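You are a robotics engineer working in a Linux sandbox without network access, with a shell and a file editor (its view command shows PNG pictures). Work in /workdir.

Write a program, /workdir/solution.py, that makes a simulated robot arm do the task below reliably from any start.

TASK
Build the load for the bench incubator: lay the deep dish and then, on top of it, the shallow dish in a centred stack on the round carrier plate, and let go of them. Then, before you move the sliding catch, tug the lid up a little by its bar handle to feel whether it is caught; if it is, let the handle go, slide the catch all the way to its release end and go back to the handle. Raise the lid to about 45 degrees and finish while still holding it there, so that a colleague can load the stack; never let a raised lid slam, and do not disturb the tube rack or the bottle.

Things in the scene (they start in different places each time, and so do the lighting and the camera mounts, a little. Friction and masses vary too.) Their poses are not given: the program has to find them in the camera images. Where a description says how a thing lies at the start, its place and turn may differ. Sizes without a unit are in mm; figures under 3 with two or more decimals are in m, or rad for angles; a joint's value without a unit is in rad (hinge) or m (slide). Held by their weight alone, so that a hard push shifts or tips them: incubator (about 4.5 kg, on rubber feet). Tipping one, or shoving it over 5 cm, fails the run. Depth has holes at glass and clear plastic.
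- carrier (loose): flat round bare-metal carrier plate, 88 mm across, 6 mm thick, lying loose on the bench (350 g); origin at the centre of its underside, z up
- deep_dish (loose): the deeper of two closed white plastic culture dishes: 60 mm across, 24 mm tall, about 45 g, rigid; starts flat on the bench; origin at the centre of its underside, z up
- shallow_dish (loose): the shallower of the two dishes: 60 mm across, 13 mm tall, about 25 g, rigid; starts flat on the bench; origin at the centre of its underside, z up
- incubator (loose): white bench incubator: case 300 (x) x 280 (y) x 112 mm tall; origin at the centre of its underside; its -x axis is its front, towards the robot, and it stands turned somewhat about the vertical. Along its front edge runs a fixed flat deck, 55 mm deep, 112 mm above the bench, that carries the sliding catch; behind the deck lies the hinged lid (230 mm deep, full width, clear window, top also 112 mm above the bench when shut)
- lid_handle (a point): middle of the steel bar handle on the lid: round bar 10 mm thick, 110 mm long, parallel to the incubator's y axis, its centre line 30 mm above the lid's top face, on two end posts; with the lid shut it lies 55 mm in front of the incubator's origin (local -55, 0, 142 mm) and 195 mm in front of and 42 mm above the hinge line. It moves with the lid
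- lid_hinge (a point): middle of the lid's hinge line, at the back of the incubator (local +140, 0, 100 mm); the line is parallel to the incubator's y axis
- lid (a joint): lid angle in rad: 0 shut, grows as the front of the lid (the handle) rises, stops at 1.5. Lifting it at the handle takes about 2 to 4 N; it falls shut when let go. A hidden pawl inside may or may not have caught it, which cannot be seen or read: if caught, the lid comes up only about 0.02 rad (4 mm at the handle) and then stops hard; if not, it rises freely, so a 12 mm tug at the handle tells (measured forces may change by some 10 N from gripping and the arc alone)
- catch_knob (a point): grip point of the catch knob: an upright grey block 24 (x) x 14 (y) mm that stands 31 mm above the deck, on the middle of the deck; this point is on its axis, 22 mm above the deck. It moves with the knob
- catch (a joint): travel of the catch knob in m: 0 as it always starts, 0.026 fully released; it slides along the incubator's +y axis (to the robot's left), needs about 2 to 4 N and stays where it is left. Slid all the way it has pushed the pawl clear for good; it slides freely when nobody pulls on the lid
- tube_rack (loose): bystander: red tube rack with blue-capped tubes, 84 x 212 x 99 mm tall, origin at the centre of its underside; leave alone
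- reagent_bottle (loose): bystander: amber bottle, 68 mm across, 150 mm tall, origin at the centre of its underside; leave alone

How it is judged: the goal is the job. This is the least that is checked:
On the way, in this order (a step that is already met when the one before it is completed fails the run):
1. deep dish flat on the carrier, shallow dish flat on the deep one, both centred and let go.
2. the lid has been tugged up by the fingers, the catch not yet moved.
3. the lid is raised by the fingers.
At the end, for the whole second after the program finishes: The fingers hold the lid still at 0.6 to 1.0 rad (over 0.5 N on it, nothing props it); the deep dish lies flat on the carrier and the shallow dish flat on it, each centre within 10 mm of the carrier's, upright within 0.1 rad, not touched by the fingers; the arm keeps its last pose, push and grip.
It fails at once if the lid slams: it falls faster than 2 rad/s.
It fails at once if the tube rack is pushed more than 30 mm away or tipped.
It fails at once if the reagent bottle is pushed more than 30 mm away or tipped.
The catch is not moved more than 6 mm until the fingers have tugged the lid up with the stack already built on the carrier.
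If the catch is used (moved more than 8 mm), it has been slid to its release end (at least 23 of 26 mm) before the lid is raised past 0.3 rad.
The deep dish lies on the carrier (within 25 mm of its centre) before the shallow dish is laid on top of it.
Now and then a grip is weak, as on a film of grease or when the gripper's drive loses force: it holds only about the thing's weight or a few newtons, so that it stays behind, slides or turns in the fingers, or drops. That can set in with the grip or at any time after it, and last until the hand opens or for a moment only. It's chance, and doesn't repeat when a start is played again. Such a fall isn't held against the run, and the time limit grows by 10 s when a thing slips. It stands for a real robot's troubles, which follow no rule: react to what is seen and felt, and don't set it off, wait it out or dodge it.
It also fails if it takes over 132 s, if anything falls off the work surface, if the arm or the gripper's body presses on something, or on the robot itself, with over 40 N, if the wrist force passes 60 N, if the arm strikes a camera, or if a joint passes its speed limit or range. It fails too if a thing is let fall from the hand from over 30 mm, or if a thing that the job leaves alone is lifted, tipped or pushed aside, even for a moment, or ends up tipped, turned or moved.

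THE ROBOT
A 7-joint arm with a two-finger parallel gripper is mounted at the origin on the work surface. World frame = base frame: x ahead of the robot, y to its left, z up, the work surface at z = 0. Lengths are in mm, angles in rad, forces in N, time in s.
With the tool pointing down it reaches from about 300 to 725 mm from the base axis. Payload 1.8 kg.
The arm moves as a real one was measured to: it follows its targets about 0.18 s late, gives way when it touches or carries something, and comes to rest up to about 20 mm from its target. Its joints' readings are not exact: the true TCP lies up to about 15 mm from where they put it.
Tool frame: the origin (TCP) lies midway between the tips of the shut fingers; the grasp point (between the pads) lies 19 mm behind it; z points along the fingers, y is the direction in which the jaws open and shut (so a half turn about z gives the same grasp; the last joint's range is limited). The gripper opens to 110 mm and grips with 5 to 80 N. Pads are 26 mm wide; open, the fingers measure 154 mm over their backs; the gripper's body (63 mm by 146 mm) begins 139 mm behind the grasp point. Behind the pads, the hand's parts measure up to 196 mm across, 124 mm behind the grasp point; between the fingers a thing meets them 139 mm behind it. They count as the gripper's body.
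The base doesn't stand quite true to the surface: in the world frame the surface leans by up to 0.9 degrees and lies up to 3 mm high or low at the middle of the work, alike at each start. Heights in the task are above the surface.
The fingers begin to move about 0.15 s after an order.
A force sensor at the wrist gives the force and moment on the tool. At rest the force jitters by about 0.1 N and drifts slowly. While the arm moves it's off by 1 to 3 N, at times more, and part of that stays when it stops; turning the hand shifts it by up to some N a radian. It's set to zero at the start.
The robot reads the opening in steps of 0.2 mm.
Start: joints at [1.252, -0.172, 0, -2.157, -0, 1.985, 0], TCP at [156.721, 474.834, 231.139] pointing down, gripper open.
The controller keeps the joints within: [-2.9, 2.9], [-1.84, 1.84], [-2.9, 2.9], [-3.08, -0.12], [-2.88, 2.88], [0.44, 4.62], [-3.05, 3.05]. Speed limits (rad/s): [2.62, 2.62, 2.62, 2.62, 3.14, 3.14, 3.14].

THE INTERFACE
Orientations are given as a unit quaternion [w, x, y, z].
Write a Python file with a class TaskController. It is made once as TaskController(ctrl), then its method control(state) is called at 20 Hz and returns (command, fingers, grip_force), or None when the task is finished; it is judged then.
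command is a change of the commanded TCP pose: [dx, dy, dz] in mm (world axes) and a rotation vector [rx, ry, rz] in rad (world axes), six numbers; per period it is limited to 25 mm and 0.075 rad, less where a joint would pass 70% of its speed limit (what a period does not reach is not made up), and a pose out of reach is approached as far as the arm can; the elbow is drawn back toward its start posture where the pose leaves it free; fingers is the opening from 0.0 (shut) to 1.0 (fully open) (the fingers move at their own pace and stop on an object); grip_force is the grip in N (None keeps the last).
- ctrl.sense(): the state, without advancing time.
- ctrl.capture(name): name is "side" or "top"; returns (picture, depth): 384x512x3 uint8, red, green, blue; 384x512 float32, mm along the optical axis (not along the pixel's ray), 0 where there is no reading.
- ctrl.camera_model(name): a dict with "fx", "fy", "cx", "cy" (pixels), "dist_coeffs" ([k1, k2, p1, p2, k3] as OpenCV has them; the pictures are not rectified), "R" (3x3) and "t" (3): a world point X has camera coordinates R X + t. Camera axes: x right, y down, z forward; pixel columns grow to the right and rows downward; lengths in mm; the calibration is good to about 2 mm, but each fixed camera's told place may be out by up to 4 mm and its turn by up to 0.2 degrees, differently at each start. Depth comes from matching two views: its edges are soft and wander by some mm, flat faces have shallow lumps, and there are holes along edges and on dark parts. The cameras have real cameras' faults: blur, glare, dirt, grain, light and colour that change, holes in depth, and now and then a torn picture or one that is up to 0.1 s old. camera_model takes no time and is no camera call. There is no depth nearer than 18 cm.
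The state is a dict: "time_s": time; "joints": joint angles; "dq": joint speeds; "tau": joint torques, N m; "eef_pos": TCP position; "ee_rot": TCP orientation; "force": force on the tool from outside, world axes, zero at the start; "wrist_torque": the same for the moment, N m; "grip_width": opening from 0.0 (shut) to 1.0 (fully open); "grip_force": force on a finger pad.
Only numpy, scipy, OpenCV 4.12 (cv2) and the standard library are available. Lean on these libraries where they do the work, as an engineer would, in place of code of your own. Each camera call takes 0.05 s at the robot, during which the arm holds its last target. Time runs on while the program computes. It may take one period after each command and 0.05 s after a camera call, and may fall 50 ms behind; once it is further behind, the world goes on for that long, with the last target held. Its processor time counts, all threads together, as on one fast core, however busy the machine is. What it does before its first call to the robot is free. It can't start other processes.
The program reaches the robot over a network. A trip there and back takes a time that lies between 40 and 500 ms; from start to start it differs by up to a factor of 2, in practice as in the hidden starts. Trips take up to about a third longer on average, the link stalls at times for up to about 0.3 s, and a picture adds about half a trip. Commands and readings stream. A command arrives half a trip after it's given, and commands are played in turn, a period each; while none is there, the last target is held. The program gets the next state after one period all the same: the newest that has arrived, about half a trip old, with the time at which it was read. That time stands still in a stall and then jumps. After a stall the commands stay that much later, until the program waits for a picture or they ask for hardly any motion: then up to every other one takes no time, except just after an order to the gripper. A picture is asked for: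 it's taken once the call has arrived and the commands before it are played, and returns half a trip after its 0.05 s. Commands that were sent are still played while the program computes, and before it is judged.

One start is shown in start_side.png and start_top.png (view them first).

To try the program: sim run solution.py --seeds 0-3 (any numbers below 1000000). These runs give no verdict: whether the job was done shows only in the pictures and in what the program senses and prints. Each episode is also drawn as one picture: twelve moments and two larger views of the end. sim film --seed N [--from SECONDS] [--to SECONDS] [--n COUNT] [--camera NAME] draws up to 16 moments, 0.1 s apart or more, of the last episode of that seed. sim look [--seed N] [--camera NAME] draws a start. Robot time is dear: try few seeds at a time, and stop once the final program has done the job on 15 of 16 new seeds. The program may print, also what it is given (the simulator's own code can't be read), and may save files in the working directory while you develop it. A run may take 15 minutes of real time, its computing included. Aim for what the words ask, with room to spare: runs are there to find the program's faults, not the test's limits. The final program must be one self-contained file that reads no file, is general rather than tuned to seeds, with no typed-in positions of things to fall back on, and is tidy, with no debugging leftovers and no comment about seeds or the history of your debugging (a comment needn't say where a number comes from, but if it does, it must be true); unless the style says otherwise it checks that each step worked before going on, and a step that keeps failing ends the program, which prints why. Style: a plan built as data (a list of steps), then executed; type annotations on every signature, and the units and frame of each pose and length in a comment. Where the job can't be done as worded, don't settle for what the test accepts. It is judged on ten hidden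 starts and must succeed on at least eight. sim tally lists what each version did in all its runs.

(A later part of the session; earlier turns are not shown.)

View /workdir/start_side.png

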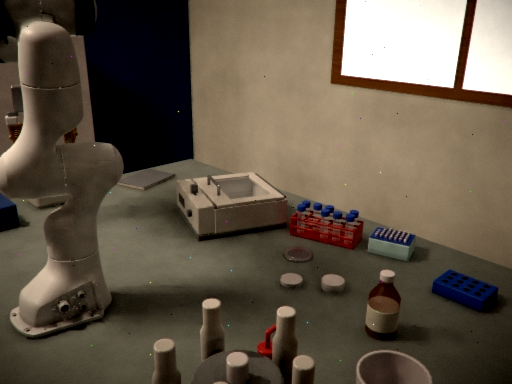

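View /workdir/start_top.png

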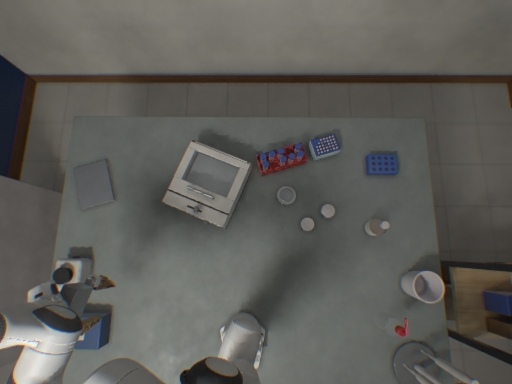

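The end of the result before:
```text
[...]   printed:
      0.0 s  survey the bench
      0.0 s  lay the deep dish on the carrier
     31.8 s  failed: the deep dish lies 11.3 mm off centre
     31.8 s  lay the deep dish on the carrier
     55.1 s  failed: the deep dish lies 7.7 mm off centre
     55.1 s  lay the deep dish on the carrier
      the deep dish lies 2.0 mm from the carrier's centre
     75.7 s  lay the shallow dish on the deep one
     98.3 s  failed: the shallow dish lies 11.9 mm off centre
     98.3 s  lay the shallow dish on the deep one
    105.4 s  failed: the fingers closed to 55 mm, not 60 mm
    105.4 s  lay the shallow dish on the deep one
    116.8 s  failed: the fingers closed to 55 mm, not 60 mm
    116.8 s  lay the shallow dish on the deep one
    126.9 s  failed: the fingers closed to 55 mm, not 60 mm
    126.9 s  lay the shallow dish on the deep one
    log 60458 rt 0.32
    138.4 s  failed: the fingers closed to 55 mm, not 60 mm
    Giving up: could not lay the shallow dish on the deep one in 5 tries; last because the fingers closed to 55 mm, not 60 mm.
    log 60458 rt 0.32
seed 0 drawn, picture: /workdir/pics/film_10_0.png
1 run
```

```bash
cd /workdir/dev; cat > lg.py <<'E'
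import pickle,sys,numpy as np
from scipy.spatial.transform import Rotation as Ro
np.set_printoptions(suppress=True,precision=1,linewidth=220,floatmode='fixed',sign=' ')
d=pickle.load(open(f'/workdir/data/r{sys.argv[1]}.pkl','rb')); t0,t1=float(sys.argv[2]),float(sys.argv[3]); every=int(sys.argv[4]) if len(sys.argv)>4 else 0
L=d['log']; print('carrier',d['carrier'])
for i,e in enumerate(L):
    st=e['st']
    if t0<=st['time_s']<=t1 and (i+1==len(L) or L[i+1]['w']!=e['w'] or (every and i%every==0)):
        R=Ro.from_quat(np.roll(st['ee_rot'],-1))
        print('%5.1f'%st['time_s'],e['w'][-38:].ljust(38),'pos',st['eef_pos']+e['off'],'lead',e['target']-st['eef_pos'],'off',e['off'],'F',st['force']-e['f0'],'w%.1f g%.0f'%(st['grip_width']*110,st['grip_force']),((Ro.from_rotvec(e['lean'])*R).as_matrix()[:2,2]*1000).round().astype(int))
E
python3 lg.py 60458 0 106
```

View /workdir/pics/film_10_0.png

```text
carrier [ 569.6 -154.3    3.2]
  0.0 survey/wait                            pos [ 156.6  474.4  229.6] lead [ 0.0  0.0  0.0] off [ 0.0  0.0  0.0] F [ 0.0  0.0  0.0] w110.0 g0 [-1 -3]
  5.6 stack/take/glide                       pos [ 460.8 -286.5  187.4] lead [-28.0 -63.7  -1.5] off [ 0.0  0.0  0.0] F [-0.2 -0.8  0.2] w88.1 g0 [-13   6]
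  6.2 stack/take/look_at_hand/settle         pos [ 422.6 -345.8  184.7] lead [10.3 -4.5  1.2] off [ 0.0  0.0  0.0] F [ 0.2 -0.8  0.1] w88.1 g0 [-13   9]
  7.9 stack/take/glide                       pos [ 435.1 -340.2  150.5] lead [  -2.3  -10.1 -110.6] off [ 7.1 12.1 -2.5] F [ 1.2 -0.4  1.7] w88.1 g0 [-18   9]
  9.6 stack/take/look_at_hand/settle         pos [ 431.3 -345.2   33.5] lead [ 1.5 -5.1  6.4] off [ 7.1 12.1 -2.5] F [ 0.8 -0.9  0.1] w88.1 g0 [-11  21]
 10.4 stack/take/align/shift/glide           pos [ 429.9 -345.0   32.6] lead [ 5.5 -8.8  6.3] off [ 5.4 12.0 -3.4] F [ 0.3 -0.7  0.1] w88.1 g0 [-13  29]
 11.2 stack/take/align/settle                pos [ 432.6 -346.6   34.5] lead [ 2.8 -7.3  4.5] off [ 5.4 12.0 -3.4] F [ 0.2 -0.5 -0.0] w88.1 g0 [-8 27]
 12.3 stack/take/shift/glide                 pos [ 433.6 -347.4   27.4] lead [  1.9  -6.4 -22.6] off [ 5.4 12.0 -3.4] F [ 0.0  0.7  0.4] w88.1 g0 [-5 27]
 13.6 stack/take/push                        pos [ 434.2 -348.7   -2.7] lead [  1.3  -5.1 -10.7] off [ 5.4 12.0 -3.4] F [-1.0  1.1  3.6] w88.1 g2 [-8 27]
 13.8 stack/take/shift/glide                 pos [ 434.2 -348.8   -2.7] lead [ 1.3 -5.1  6.0] off [ 5.4 12.0 -3.4] F [-0.8  1.0  4.1] w88.1 g2 [-8 27]
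 14.4 stack/take/align/settle                pos [ 434.5 -349.1   -2.2] lead [ 1.0 -4.7  5.5] off [ 5.4 12.0 -3.4] F [-0.0 -0.1  0.1] w88.1 g0 [-7 26]
 14.5 stack/take/align/shift/glide           pos [ 434.5 -349.1   -2.2] lead [ 1.0 -4.7  7.5] off [ 5.4 12.0 -3.4] F [ 0.2  0.1  0.6] w88.1 g0 [-7 26]
 15.1 stack/take/align/settle                pos [ 434.5 -349.3   -2.0] lead [ 0.9 -4.6  7.3] off [ 5.4 12.0 -3.4] F [ 0.0  0.2  0.1] w88.1 g0 [-6 26]
 15.2 stack/take/align/shift/glide           pos [ 434.7 -349.4   -1.6] lead [ 0.7 -4.5  8.5] off [ 5.4 12.0 -3.4] F [-0.1 -0.1  0.1] w88.1 g0 [-6 26]
 16.0 stack/take/align/settle                pos [ 435.5 -350.0    0.2] lead [-0.1 -3.9  6.7] off [ 5.4 12.0 -3.4] F [ 0.1  0.2  0.2] w88.1 g0 [-3 24]
 16.6 stack/take/grasp/move_jaws             pos [ 435.6 -350.0    0.2] lead [-0.1 -3.9  6.7] off [ 5.4 12.0 -3.4] F [-0.0  0.1  0.3] w84.4 g0 [-3 24]
 17.3 stack/take/grasp/wait                  pos [ 435.5 -350.0    0.2] lead [-0.1 -3.9  6.7] off [ 5.4 12.0 -3.4] F [-0.1  0.2  0.1] w57.2 g20 [-3 24]
 17.7 stack/lay/shift/glide                  pos [ 435.5 -350.0    0.2] lead [-0.0 -3.9 42.2] off [ 5.4 12.0 -3.4] F [-0.1  0.2  0.0] w57.2 g20 [-3 24]
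 19.9 stack/lay/glide                        pos [ 562.5 -158.0   41.5] lead [  7.1   3.7 -21.5] off [ 5.4 12.0 -3.4] F [-0.0  0.2 -0.8] w57.2 g20 [ 14  20]
 21.0 stack/lay/look_at_hand/settle          pos [ 562.2 -148.7   17.6] lead [ 7.4 -5.5  2.4] off [ 5.4 12.0 -3.4] F [ 0.1  0.1 -0.3] w57.2 g20 [-8 25]
 21.7 stack/lay/align/shift/glide            pos [ 560.5 -149.0   16.4] lead [ 17.8 -11.1   2.6] off [ 4.1 12.8 -4.5] F [-0.1  0.1 -0.4] w57.2 g20 [-2 13]
 22.7 stack/lay/align/settle                 pos [ 572.3 -156.5   17.1] lead [ 6.0 -3.5  2.0] off [ 4.1 12.8 -4.5] F [-0.0  0.1 -0.4] w57.2 g20 [ 9  7]
 22.9 stack/lay/align/shift/glide            pos [ 572.4 -156.6   17.1] lead [-1.1  5.6  1.9] off [ 4.1 12.8 -4.5] F [-0.1  0.4 -0.3] w57.2 g20 [ 9  6]
 23.8 stack/lay/align/settle                 pos [ 573.6 -150.1   16.6] lead [-2.2 -0.8  2.4] off [ 4.1 12.8 -4.5] F [ 0.0  0.3 -0.3] w57.2 g20 [ 7  4]
 24.0 stack/lay/align/shift/glide            pos [ 573.3 -151.2   16.6] lead [-6.8 -5.6  2.4] off [ 4.1 12.8 -4.5] F [-0.2 -0.0 -0.5] w57.2 g20 [ 7  3]
 24.9 stack/lay/align/settle                 pos [ 568.5 -157.7   14.6] lead [-2.0  0.8  4.4] off [ 4.1 12.8 -4.5] F [ 0.1  0.2 -0.4] w57.2 g20 [ 1 -1]
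 25.0 stack/lay/align/shift/glide            pos [ 568.5 -157.7   14.6] lead [-0.2  7.6  4.4] off [ 4.1 12.8 -4.5] F [ 0.1  0.4 -0.3] w57.2 g20 [ 0 -1]
 25.8 stack/lay/align/settle                 pos [ 570.5 -151.0   14.6] lead [-2.1  0.9  4.4] off [ 4.1 12.8 -4.5] F [ 0.2  0.5 -0.2] w57.2 g20 [ 1 -1]
 27.9 stack/lay/push                         pos [ 564.9 -150.7    7.1] lead [ 3.4  0.6 -8.1] off [ 4.1 12.8 -4.5] F [-0.4 -0.5  1.3] w57.2 g20 [-8  0]
 28.1 stack/lay/shift/glide                  pos [ 565.2 -150.8    7.0] lead [ 3.1  0.6 -0.1] off [ 4.1 12.8 -4.5] F [-0.4 -0.1  1.9] w57.2 g20 [-7  0]
 28.4 stack/lay/release/move_jaws            pos [ 565.2 -150.8    6.9] lead [ 3.2  0.7  0.1] off [ 4.1 12.8 -4.5] F [-1.2 -0.0  4.1] w57.2 g20 [-7 -1]
 29.1 stack/lay/release/wait                 pos [ 565.2 -150.9    6.9] lead [ 3.1  0.8  0.1] off [ 4.1 12.8 -4.5] F [ 0.0 -0.3  0.7] w72.9 g0 [-6 -1]
 31.0 stack/look_at_dishes/glide             pos [542.4 -75.6 180.3] lead [-149.3  149.4    9.8] off [ 4.1 12.8 -4.5] F [ 1.2 -0.7 -0.9] w79.9 g0 [-16   1]
 31.2 stack/look_at_dishes/wait              pos [ 495.6    3.5  186.3] lead [-102.5   70.3    3.8] off [ 4.1 12.8 -4.5] F [ 1.4  1.6 -0.9] w79.9 g0 [-22   4]
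 34.0 stack/take/glide                       pos [ 555.0 -153.6  156.5] lead [   3.3    0.3 -109.9] off [ 4.1 12.8 -4.5] F [-0.0  0.1  2.9] w88.1 g0 [-9 -2]
 34.8 stack/take/look_at_hand/settle         pos [ 554.0 -154.2   40.7] lead [ 4.4  0.9  6.0] off [ 4.1 12.8 -4.5] F [ 0.1  0.2  0.4] w88.1 g0 [-24  -2]
 35.5 stack/take/align/shift/glide           pos [ 552.8 -152.8   41.3] lead [ 9.2 -1.8  6.3] off [ 2.5 12.9 -3.6] F [-0.2 -0.0  0.4] w88.1 g0 [-35  18]
 36.3 stack/take/align/settle                pos [ 555.3 -152.6   42.9] lead [ 6.7 -2.0  4.7] off [ 2.5 12.9 -3.6] F [-0.2  0.1  0.3] w88.1 g0 [-30  19]
 36.5 stack/take/align/shift/glide           pos [ 555.4 -152.3   42.8] lead [ 9.6 -3.1  4.8] off [ 2.5 12.9 -3.6] F [ 0.0  0.2  0.3] w88.1 g0 [-29  20]
 37.2 stack/take/align/settle                pos [ 558.3 -152.0   44.6] lead [ 6.7 -3.4  2.9] off [ 2.5 12.9 -3.6] F [ 0.0  0.0  0.5] w88.1 g0 [-24  23]
 38.3 stack/take/shift/glide                 pos [ 558.7 -151.3   35.4] lead [  6.3  -4.1 -23.2] off [ 2.5 12.9 -3.6] F [ 0.1  0.3 -0.0] w88.1 g0 [-25  27]
 39.7 stack/take/push                        pos [ 560.6 -151.7    4.3] lead [  4.4  -3.7 -11.0] off [ 2.5 12.9 -3.6] F [-1.2  0.6  3.3] w88.1 g2 [-26  28]
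 40.1 stack/take/shift/glide                 pos [ 560.7 -151.7    4.2] lead [ 4.3 -3.7  6.1] off [ 2.5 12.9 -3.6] F [-1.6  0.6  4.0] w88.1 g2 [-26  29]
 40.7 stack/take/align/settle                pos [ 561.3 -151.6    4.8] lead [ 3.7 -3.8  5.6] off [ 2.5 12.9 -3.6] F [-0.1 -0.1  0.4] w88.1 g0 [-24  29]
 40.8 stack/take/align/shift/glide           pos [ 561.3 -151.7    4.8] lead [ 3.7 -3.7  7.6] off [ 2.5 12.9 -3.6] F [-0.0  0.2  0.4] w88.1 g0 [-24  29]
 41.4 stack/take/align/settle                pos [ 561.6 -151.3    5.2] lead [ 3.3 -4.1  7.2] off [ 2.5 12.9 -3.6] F [-0.2  0.3 -0.0] w88.1 g0 [-23  30]
 41.5 stack/take/align/shift/glide           pos [ 561.8 -151.1    5.3] lead [ 3.2 -4.3  8.7] off [ 2.5 12.9 -3.6] F [ 0.2  0.6 -0.2] w88.1 g0 [-23  30]
 42.2 stack/take/align/settle                pos [ 562.6 -151.2    6.8] lead [ 2.3 -4.2  7.2] off [ 2.5 12.9 -3.6] F [ 0.1  0.2  0.2] w88.1 g0 [-20  30]
 42.8 stack/take/grasp/move_jaws             pos [ 562.7 -151.1    6.9] lead [ 2.3 -4.3  7.1] off [ 2.5 12.9 -3.6] F [ 0.2  0.1 -0.1] w84.9 g0 [-20  31]
 43.6 stack/take/grasp/wait                  pos [ 562.7 -151.1    6.9] lead [ 2.2 -4.3  7.1] off [ 2.5 12.9 -3.6] F [-0.1  0.1  0.1] w58.5 g4 [-20  31]
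 43.9 stack/lay/shift/glide                  pos [ 562.7 -151.1    6.9] lead [ 2.2 -4.3 25.4] off [ 2.5 12.9 -3.6] F [-0.2  0.3 -0.1] w58.5 g4 [-20  31]
 44.3 stack/lay/glide                        pos [ 564.8 -151.5   11.0] lead [ 4.9 -2.8  8.7] off [ 2.5 12.9 -3.6] F [ 0.5  0.6 -1.6] w56.7 g20 [-14  30]
 45.1 stack/lay/look_at_hand/settle          pos [ 566.3 -149.8   18.6] lead [ 3.3 -4.4  1.1] off [ 2.5 12.9 -3.6] F [-0.0  0.1 -0.6] w56.7 g20 [-12  24]
 46.0 stack/lay/align/shift/glide            pos [ 565.9 -150.2   18.7] lead [ 9.9 -6.2  1.1] off [ 2.2 12.5 -3.5] F [ 0.2  0.1 -0.9] w56.7 g20 [-9 21]
 46.5 stack/lay/align/settle                 pos [ 566.1 -150.2   18.8] lead [ 9.6 -6.1  1.0] off [ 2.2 12.5 -3.5] F [ 0.3  0.2 -0.8] w56.7 g20 [-9 21]
 46.8 stack/lay/align/shift/glide            pos [ 566.4 -150.3   18.8] lead [15.4 -7.6  1.0] off [ 2.2 12.5 -3.5] F [-0.2  0.1 -0.6] w56.7 g20 [-9 21]
 47.6 stack/lay/align/settle                 pos [ 574.1 -152.6   18.1] lead [ 7.7 -5.3  1.7] off [ 2.2 12.5 -3.5] F [-0.1  0.1 -0.8] w56.7 g20 [-3 19]
 47.8 stack/lay/align/shift/glide            pos [ 574.1 -152.6   18.1] lead [-0.8 -3.1  1.7] off [ 2.2 12.5 -3.5] F [-0.0  0.2 -0.6] w56.7 g20 [-3 19]
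 48.3 stack/lay/align/settle                 pos [ 574.2 -152.6   18.1] lead [-0.8 -3.1  1.7] off [ 2.2 12.5 -3.5] F [-0.2  0.2 -0.5] w56.7 g20 [-3 19]
 48.5 stack/lay/align/shift/glide            pos [ 573.9 -152.5   18.0] lead [-5.7 -1.8  1.9] off [ 2.2 12.5 -3.5] F [-0.0  0.2 -0.7] w56.7 g20 [-3 19]
 49.2 stack/lay/align/settle                 pos [ 568.9 -151.1   14.3] lead [-0.7 -3.2  5.5] off [ 2.2 12.5 -3.5] F [-0.2  0.2 -0.5] w56.7 g20 [-12  21]
 51.2 stack/lay/push                         pos [ 565.9 -150.4    9.1] lead [ 2.3 -4.0 -9.3] off [ 2.2 12.5 -3.5] F [-0.2  0.0  2.0] w56.7 g20 [-10  20]
 51.5 stack/lay/shift/glide                  pos [ 566.1 -150.4    9.0] lead [ 2.0 -3.9  0.1] off [ 2.2 12.5 -3.5] F [-0.7  0.5  3.2] w56.7 g20 [-8 20]
 51.8 stack/lay/release/move_jaws            pos [ 566.4 -150.5    8.9] lead [ 1.7 -3.8  0.2] off [ 2.2 12.5 -3.5] F [-1.2  0.5  5.0] w56.7 g20 [-7 20]
 52.3 stack/lay/release/wait                 pos [ 566.5 -150.6    8.9] lead [ 1.6 -3.8  0.2] off [ 2.2 12.5 -3.5] F [ 0.2 -0.2  0.4] w72.4 g0 [-7 19]
 54.3 stack/look_at_dishes/glide             pos [533.5 -53.8 180.8] lead [-140.4  127.6    9.3] off [ 2.2 12.5 -3.5] F [ 2.6 -0.3  0.6] w79.9 g0 [-23  30]
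 54.5 stack/look_at_dishes/wait              pos [ 481.9   19.5  187.7] lead [-88.8  54.3   2.5] off [ 2.2 12.5 -3.5] F [ 0.4  1.3 -0.1] w79.9 g0 [-28  15]
 57.1 stack/take/glide                       pos [ 559.6 -149.3  162.7] lead [   3.1   -1.5 -117.1] off [ 2.2 12.5 -3.5] F [-0.6  0.5  1.6] w88.1 g0 [-5 13]
 58.0 stack/take/look_at_hand/settle         pos [ 558.9 -150.1   39.7] lead [ 3.8 -0.7  5.9] off [ 2.2 12.5 -3.5] F [ 0.1  0.0  0.3] w88.1 g0 [-21   5]
 58.8 stack/take/align/shift/glide           pos [ 558.8 -148.2   39.6] lead [ 7.7 -2.6  6.0] off [ 1.8 13.7 -3.5] F [ 0.1  0.1  0.6] w88.1 g0 [-27  16]
 59.5 stack/take/align/settle                pos [ 559.9 -148.1   40.2] lead [ 6.6 -2.7  5.3] off [ 1.8 13.7 -3.5] F [ 0.3  0.1  0.4] w88.1 g0 [-25  16]
 59.6 stack/take/align/shift/glide           pos [ 560.0 -148.0   40.3] lead [ 9.7 -3.6  5.3] off [ 1.8 13.7 -3.5] F [ 0.5  0.1  0.4] w88.1 g0 [-25  17]
 60.4 stack/take/align/settle                pos [ 563.1 -148.1   42.4] lead [ 6.6 -3.5  3.1] off [ 1.8 13.7 -3.5] F [ 0.0  0.0  0.5] w88.1 g0 [-19  18]
 61.4 stack/take/shift/glide                 pos [ 563.5 -147.9   34.3] lead [  6.2  -3.7 -22.1] off [ 1.8 13.7 -3.5] F [-0.5 -0.2  0.7] w88.1 g0 [-20  20]
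 63.0 stack/take/push                        pos [ 565.4 -148.5    3.3] lead [  4.4  -3.2 -13.5] off [ 1.8 13.7 -3.5] F [-1.0  0.1  2.7] w88.1 g1 [-21  20]
 63.3 stack/take/shift/glide                 pos [ 565.6 -148.5    2.5] lead [ 4.1 -3.1  6.6] off [ 1.8 13.7 -3.5] F [-1.6  0.3  4.9] w88.1 g2 [-21  20]
 64.0 stack/take/align/settle                pos [ 567.1 -148.5    4.1] lead [ 2.6 -3.1  5.0] off [ 1.8 13.7 -3.5] F [ 0.2 -0.2  0.2] w88.1 g0 [-16  20]
 64.6 stack/take/grasp/move_jaws             pos [ 567.1 -148.6    4.1] lead [ 2.7 -3.1  5.0] off [ 1.8 13.7 -3.5] F [ 0.1 -0.4  0.4] w86.4 g0 [-16  20]
 65.3 stack/take/grasp/wait                  pos [ 567.1 -148.6    4.1] lead [ 2.6 -3.0  5.0] off [ 1.8 13.7 -3.5] F [ 0.1 -0.4  0.1] w57.0 g20 [-16  21]
 65.6 stack/lay/shift/glide                  pos [ 567.1 -148.6    4.1] lead [ 2.6 -3.0 25.5] off [ 1.8 13.7 -3.5] F [ 0.1 -0.3  0.3] w57.0 g20 [-16  21]
 66.1 stack/lay/glide                        pos [ 567.6 -148.6    5.0] lead [ 2.0 -5.6 13.1] off [ 1.8 13.7 -3.5] F [ 0.2 -0.3 -1.1] w57.0 g20 [-15  20]
 67.0 stack/lay/look_at_hand/settle          pos [ 569.1 -149.6   17.0] lead [ 0.6 -4.6  1.1] off [ 1.8 13.7 -3.5] F [ 0.2 -0.0 -0.6] w57.0 g20 [-6 19]
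 67.6 stack/lay/align/shift/glide            pos [ 569.3 -150.9   16.8] lead [ 5.4 -5.9  1.1] off [ 2.0 12.5 -3.7] F [ 0.1 -0.2 -0.5] w57.0 g20 [  1  11]
 68.2 stack/lay/align/settle                 pos [ 569.3 -150.9   16.8] lead [ 5.4 -5.8  1.1] off [ 2.0 12.5 -3.7] F [ 0.0 -0.2 -0.4] w57.0 g20 [  1  11]
 68.4 stack/lay/align/shift/glide            pos [ 569.2 -150.9   16.8] lead [ 8.5 -6.7  1.1] off [ 2.0 12.5 -3.7] F [ 0.2 -0.1 -0.5] w57.0 g20 [  1  11]
 69.0 stack/lay/align/settle                 pos [ 570.2 -151.2   16.7] lead [ 7.5 -6.4  1.3] off [ 2.0 12.5 -3.7] F [ 0.1 -0.3 -0.6] w57.0 g20 [  1  10]
 69.1 stack/lay/align/shift/glide            pos [ 570.4 -151.2   16.6] lead [ 9.4 -6.9  1.4] off [ 2.0 12.5 -3.7] F [-0.0 -0.2 -0.6] w57.0 g20 [  1  10]
 69.9 stack/lay/align/settle                 pos [ 572.9 -152.0   16.5] lead [ 6.8 -6.1  1.5] off [ 2.0 12.5 -3.7] F [ 0.4 -0.2 -0.4] w57.0 g20 [  3  10]
 71.8 stack/lay/push                         pos [ 570.4 -151.4    3.9] lead [ 9.3 -6.6 -4.9] off [ 2.0 12.5 -3.7] F [-1.0  0.1  3.7] w57.0 g20 [-7 12]
 72.0 stack/lay/shift/glide                  pos [ 570.6 -151.5    3.9] lead [ 9.2 -6.6  0.0] off [ 2.0 12.5 -3.7] F [-0.4  0.1  1.4] w57.0 g20 [-7 12]
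 72.3 stack/lay/release/move_jaws            pos [ 570.6 -151.5    3.8] lead [ 9.2 -6.6  0.1] off [ 2.0 12.5 -3.7] F [-0.8  0.0  3.4] w57.0 g20 [-7 12]
 72.8 stack/lay/release/wait                 pos [ 570.9 -151.5    4.0] lead [ 8.9 -6.5 -0.1] off [ 2.0 12.5 -3.7] F [-0.0 -0.1  0.6] w74.4 g0 [-6 12]
 74.8 stack/look_at_dishes/glide             pos [519.8 -21.8 185.4] lead [-126.6   95.6    4.7] off [ 2.0 12.5 -3.7] F [-0.8  1.6  0.6] w79.9 g0 [-22  18]
 75.0 stack/look_at_dishes/wait              pos [ 480.4   17.1  188.7] lead [-87.3  56.7   1.5] off [ 2.0 12.5 -3.7] F [-0.6 -1.1  0.0] w79.9 g0 [-24   8]
 77.8 stack/take/glide                       pos [ 479.3 -212.7  142.7] lead [   1.6   -2.1 -113.3] off [ 2.0 12.5 -3.7] F [-0.0 -0.3  1.2] w88.1 g0 [-6  7]
 78.5 stack/take/look_at_hand/settle         pos [ 475.2 -214.1   24.7] lead [ 5.7 -0.7  4.8] off [ 2.0 12.5 -3.7] F [ 0.1 -0.5  1.1] w88.1 g0 [-26   4]
 79.4 stack/take/align/shift/glide           pos [ 476.5 -214.7   25.3] lead [ 8.5 -3.0  4.9] off [ 2.4 11.2 -3.0] F [-0.1 -0.1  0.7] w88.1 g0 [-23   7]
 80.0 stack/take/align/settle                pos [ 476.9 -214.6   25.4] lead [ 8.1 -3.1  4.8] off [ 2.4 11.2 -3.0] F [-0.1  0.1  0.6] w88.1 g0 [-22   7]
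 80.1 stack/take/align/shift/glide           pos [ 477.4 -214.6   25.6] lead [10.8 -4.5  4.6] off [ 2.4 11.2 -3.0] F [-0.1 -0.2  0.9] w88.1 g0 [-21   8]
 81.0 stack/take/align/settle                pos [ 481.2 -215.2   27.8] lead [ 7.0 -4.0  2.3] off [ 2.4 11.2 -3.0] F [-0.2  0.0  0.4] w88.1 g0 [-14   9]
 81.8 stack/take/shift/glide                 pos [ 481.3 -214.4   27.5] lead [  6.9  -4.7 -21.6] off [ 2.4 11.2 -3.0] F [ 0.2  0.1 -0.0] w88.1 g0 [-13  12]
 83.5 stack/take/push                        pos [ 482.7 -215.0   -2.8] lead [  5.5  -4.2 -13.2] off [ 2.4 11.2 -3.0] F [-0.9  0.2  3.0] w88.1 g1 [-14  13]
 83.8 stack/take/shift/glide                 pos [ 482.8 -215.0   -3.2] lead [ 5.4 -4.1  6.4] off [ 2.4 11.2 -3.0] F [-1.5  0.8  5.1] w88.1 g2 [-14  14]
 84.5 stack/take/align/settle                pos [ 483.7 -215.3   -2.4] lead [ 4.5 -3.9  5.5] off [ 2.4 11.2 -3.0] F [-0.9  0.2  1.0] w88.1 g1 [-11  13]
 84.6 stack/take/align/shift/glide           pos [ 483.7 -215.3   -2.4] lead [ 4.5 -3.9  7.6] off [ 2.4 11.2 -3.0] F [-1.0  0.4  1.1] w88.1 g0 [-11  14]
 85.3 stack/take/align/settle                pos [ 484.9 -215.1   -1.6] lead [ 3.3 -4.1  6.8] off [ 2.4 11.2 -3.0] F [-0.0  0.1  0.0] w88.1 g0 [-9 14]
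 85.9 stack/take/grasp/move_jaws             pos [ 485.0 -215.0   -1.5] lead [ 3.2 -4.1  6.8] off [ 2.4 11.2 -3.0] F [ 0.2 -0.0 -0.1] w84.1 g0 [-9 14]
 86.7 stack/take/grasp/wait                  pos [ 485.0 -214.9   -1.5] lead [ 3.2 -4.2  6.8] off [ 2.4 11.2 -3.0] F [ 0.2  0.0 -0.2] w56.0 g20 [-8 15]
 87.2 stack/lay/shift/glide                  pos [ 485.0 -214.9   -1.5] lead [ 3.2 -4.2 53.9] off [ 2.4 11.2 -3.0] F [ 0.1 -0.0 -0.2] w56.0 g20 [-8 15]
 88.1 stack/lay/glide                        pos [ 520.6 -187.9   53.4] lead [ 49.0  33.7 -11.0] off [ 2.4 11.2 -3.0] F [-0.2 -1.5 -1.0] w56.0 g20 [ 13  17]
 88.9 stack/lay/look_at_hand/settle          pos [ 563.1 -146.2   39.5] lead [ 6.5 -8.0  2.9] off [ 2.4 11.2 -3.0] F [-0.1 -0.1 -0.5] w56.0 g20 [-2 28]
 89.7 stack/lay/align/shift/glide            pos [ 563.7 -147.1   39.9] lead [ 14.0 -11.4   2.1] off [ 2.2 12.0 -3.5] F [ 0.2  0.1 -0.5] w56.0 g20 [  0  27]
 90.6 stack/lay/align/settle                 pos [ 573.6 -152.9   39.7] lead [ 4.1 -5.6  2.3] off [ 2.2 12.0 -3.5] F [ 0.0  0.1 -0.6] w56.0 g20 [  8  24]
 90.7 stack/lay/align/shift/glide            pos [ 573.6 -153.1   39.7] lead [-4.5 -3.1  2.3] off [ 2.2 12.0 -3.5] F [ 0.0  0.1 -0.7] w56.0 g20 [  8  24]
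 91.3 stack/lay/align/settle                 pos [ 573.4 -153.6   39.7] lead [-4.3 -2.6  2.3] off [ 2.2 12.0 -3.5] F [-0.0  0.1 -0.4] w56.0 g20 [  8  22]
 91.4 stack/lay/align/shift/glide            pos [ 573.3 -153.7   39.6] lead [-6.0 -2.1  2.4] off [ 2.2 12.0 -3.5] F [ 0.2  0.0 -0.3] w56.0 g20 [  7  22]
 92.1 stack/lay/align/settle                 pos [ 571.6 -153.5   38.3] lead [-4.3 -2.2  3.6] off [ 2.2 12.0 -3.5] F [ 0.3 -0.1 -0.3] w56.0 g20 [  4  22]
 92.1 stack/lay/align/shift/glide            pos [ 571.6 -153.5   38.3] lead [-2.1  5.8  3.7] off [ 2.2 12.0 -3.5] F [ 0.2 -0.0 -0.3] w56.0 g20 [  4  22]
 92.7 stack/lay/align/settle                 pos [ 571.6 -153.3   38.3] lead [-2.2  5.6  3.7] off [ 2.2 12.0 -3.5] F [ 0.4 -0.3 -0.4] w56.0 g20 [  4  21]
 94.7 stack/lay/push                         pos [ 566.4 -144.5   28.9] lead [ 3.0 -3.2 -6.5] off [ 2.2 12.0 -3.5] F [-0.2  0.4  1.6] w56.0 g20 [-13  25]
 94.9 stack/lay/shift/glide                  pos [ 566.6 -144.5   28.8] lead [ 2.8 -3.2 -0.0] off [ 2.2 12.0 -3.5] F [-0.6  0.3  2.1] w56.0 g20 [-12  25]
 95.2 stack/lay/release/move_jaws            pos [ 566.6 -144.5   28.7] lead [ 2.8 -3.2  0.1] off [ 2.2 12.0 -3.5] F [-1.2  0.6  3.6] w56.0 g20 [-12  24]
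 95.6 stack/lay/release/wait                 pos [ 566.5 -144.6   28.7] lead [ 2.9 -3.1  0.1] off [ 2.2 12.0 -3.5] F [-0.4  0.1  0.5] w71.7 g0 [-12  24]
 97.5 stack/look_at_dishes/glide             pos [522.2 -34.0 182.4] lead [-129.1  107.8    7.8] off [ 2.2 12.0 -3.5] F [ 0.2 -0.0  0.3] w79.9 g0 [-31  20]
 97.7 stack/look_at_dishes/wait              pos [ 476.0   25.2  188.5] lead [-82.8  48.6   1.7] off [ 2.2 12.0 -3.5] F [ 0.6  1.7  1.4] w79.9 g0 [-30  14]
100.3 stack/take/glide                       pos [ 559.5 -142.6  165.0] lead [   3.2   -1.9 -105.9] off [ 2.2 12.0 -3.5] F [-0.8 -0.2  1.9] w88.1 g0 [-4 14]
101.1 stack/take/look_at_hand/settle         pos [ 559.2 -143.1   53.7] lead [ 3.5 -1.4  5.4] off [ 2.2 12.0 -3.5] F [ 0.0  0.3  0.3] w88.1 g0 [-21   7]
101.8 stack/take/align/shift/glide           pos [ 560.2 -142.3   53.6] lead [ 6.1 -2.6  5.4] off [ 2.8 12.3 -3.5] F [ 0.1  0.1  0.6] w88.1 g0 [-20  11]
102.4 stack/take/align/settle                pos [ 560.5 -142.1   53.7] lead [ 5.8 -2.9  5.4] off [ 2.8 12.3 -3.5] F [ 0.2  0.1  0.2] w88.1 g0 [-20  11]
103.3 stack/take/shift/glide                 pos [ 561.8 -141.8   53.1] lead [  4.4  -3.1 -21.8] off [ 2.8 12.3 -3.5] F [-0.4  0.2  0.7] w88.1 g0 [-16  13]
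104.0 stack/take/align/settle                pos [ 563.1 -142.3   30.7] lead [ 3.1 -2.7  0.5] off [ 2.8 12.3 -3.5] F [-0.1 -0.2  0.2] w88.1 g0 [-18  13]
104.6 stack/take/grasp/move_jaws             pos [ 563.4 -142.0   30.8] lead [ 2.9 -2.9  0.5] off [ 2.8 12.3 -3.5] F [ 0.1  0.0 -0.2] w87.1 g0 [-17  15]
105.4 stack/take/grasp/wait                  pos [ 563.5 -141.9   30.8] lead [ 2.7 -3.0  0.5] off [ 2.8 12.3 -3.5] F [-0.0 -0.2  0.2] w55.5 g20 [-16  16]
105.8 stack/release/move_jaws                pos [ 563.6 -141.9   30.8] lead [ 2.7 -3.1  0.5] off [ 2.8 12.3 -3.5] F [ 0.0 -0.4  0.3] w55.5 g20 [-16  16]
```

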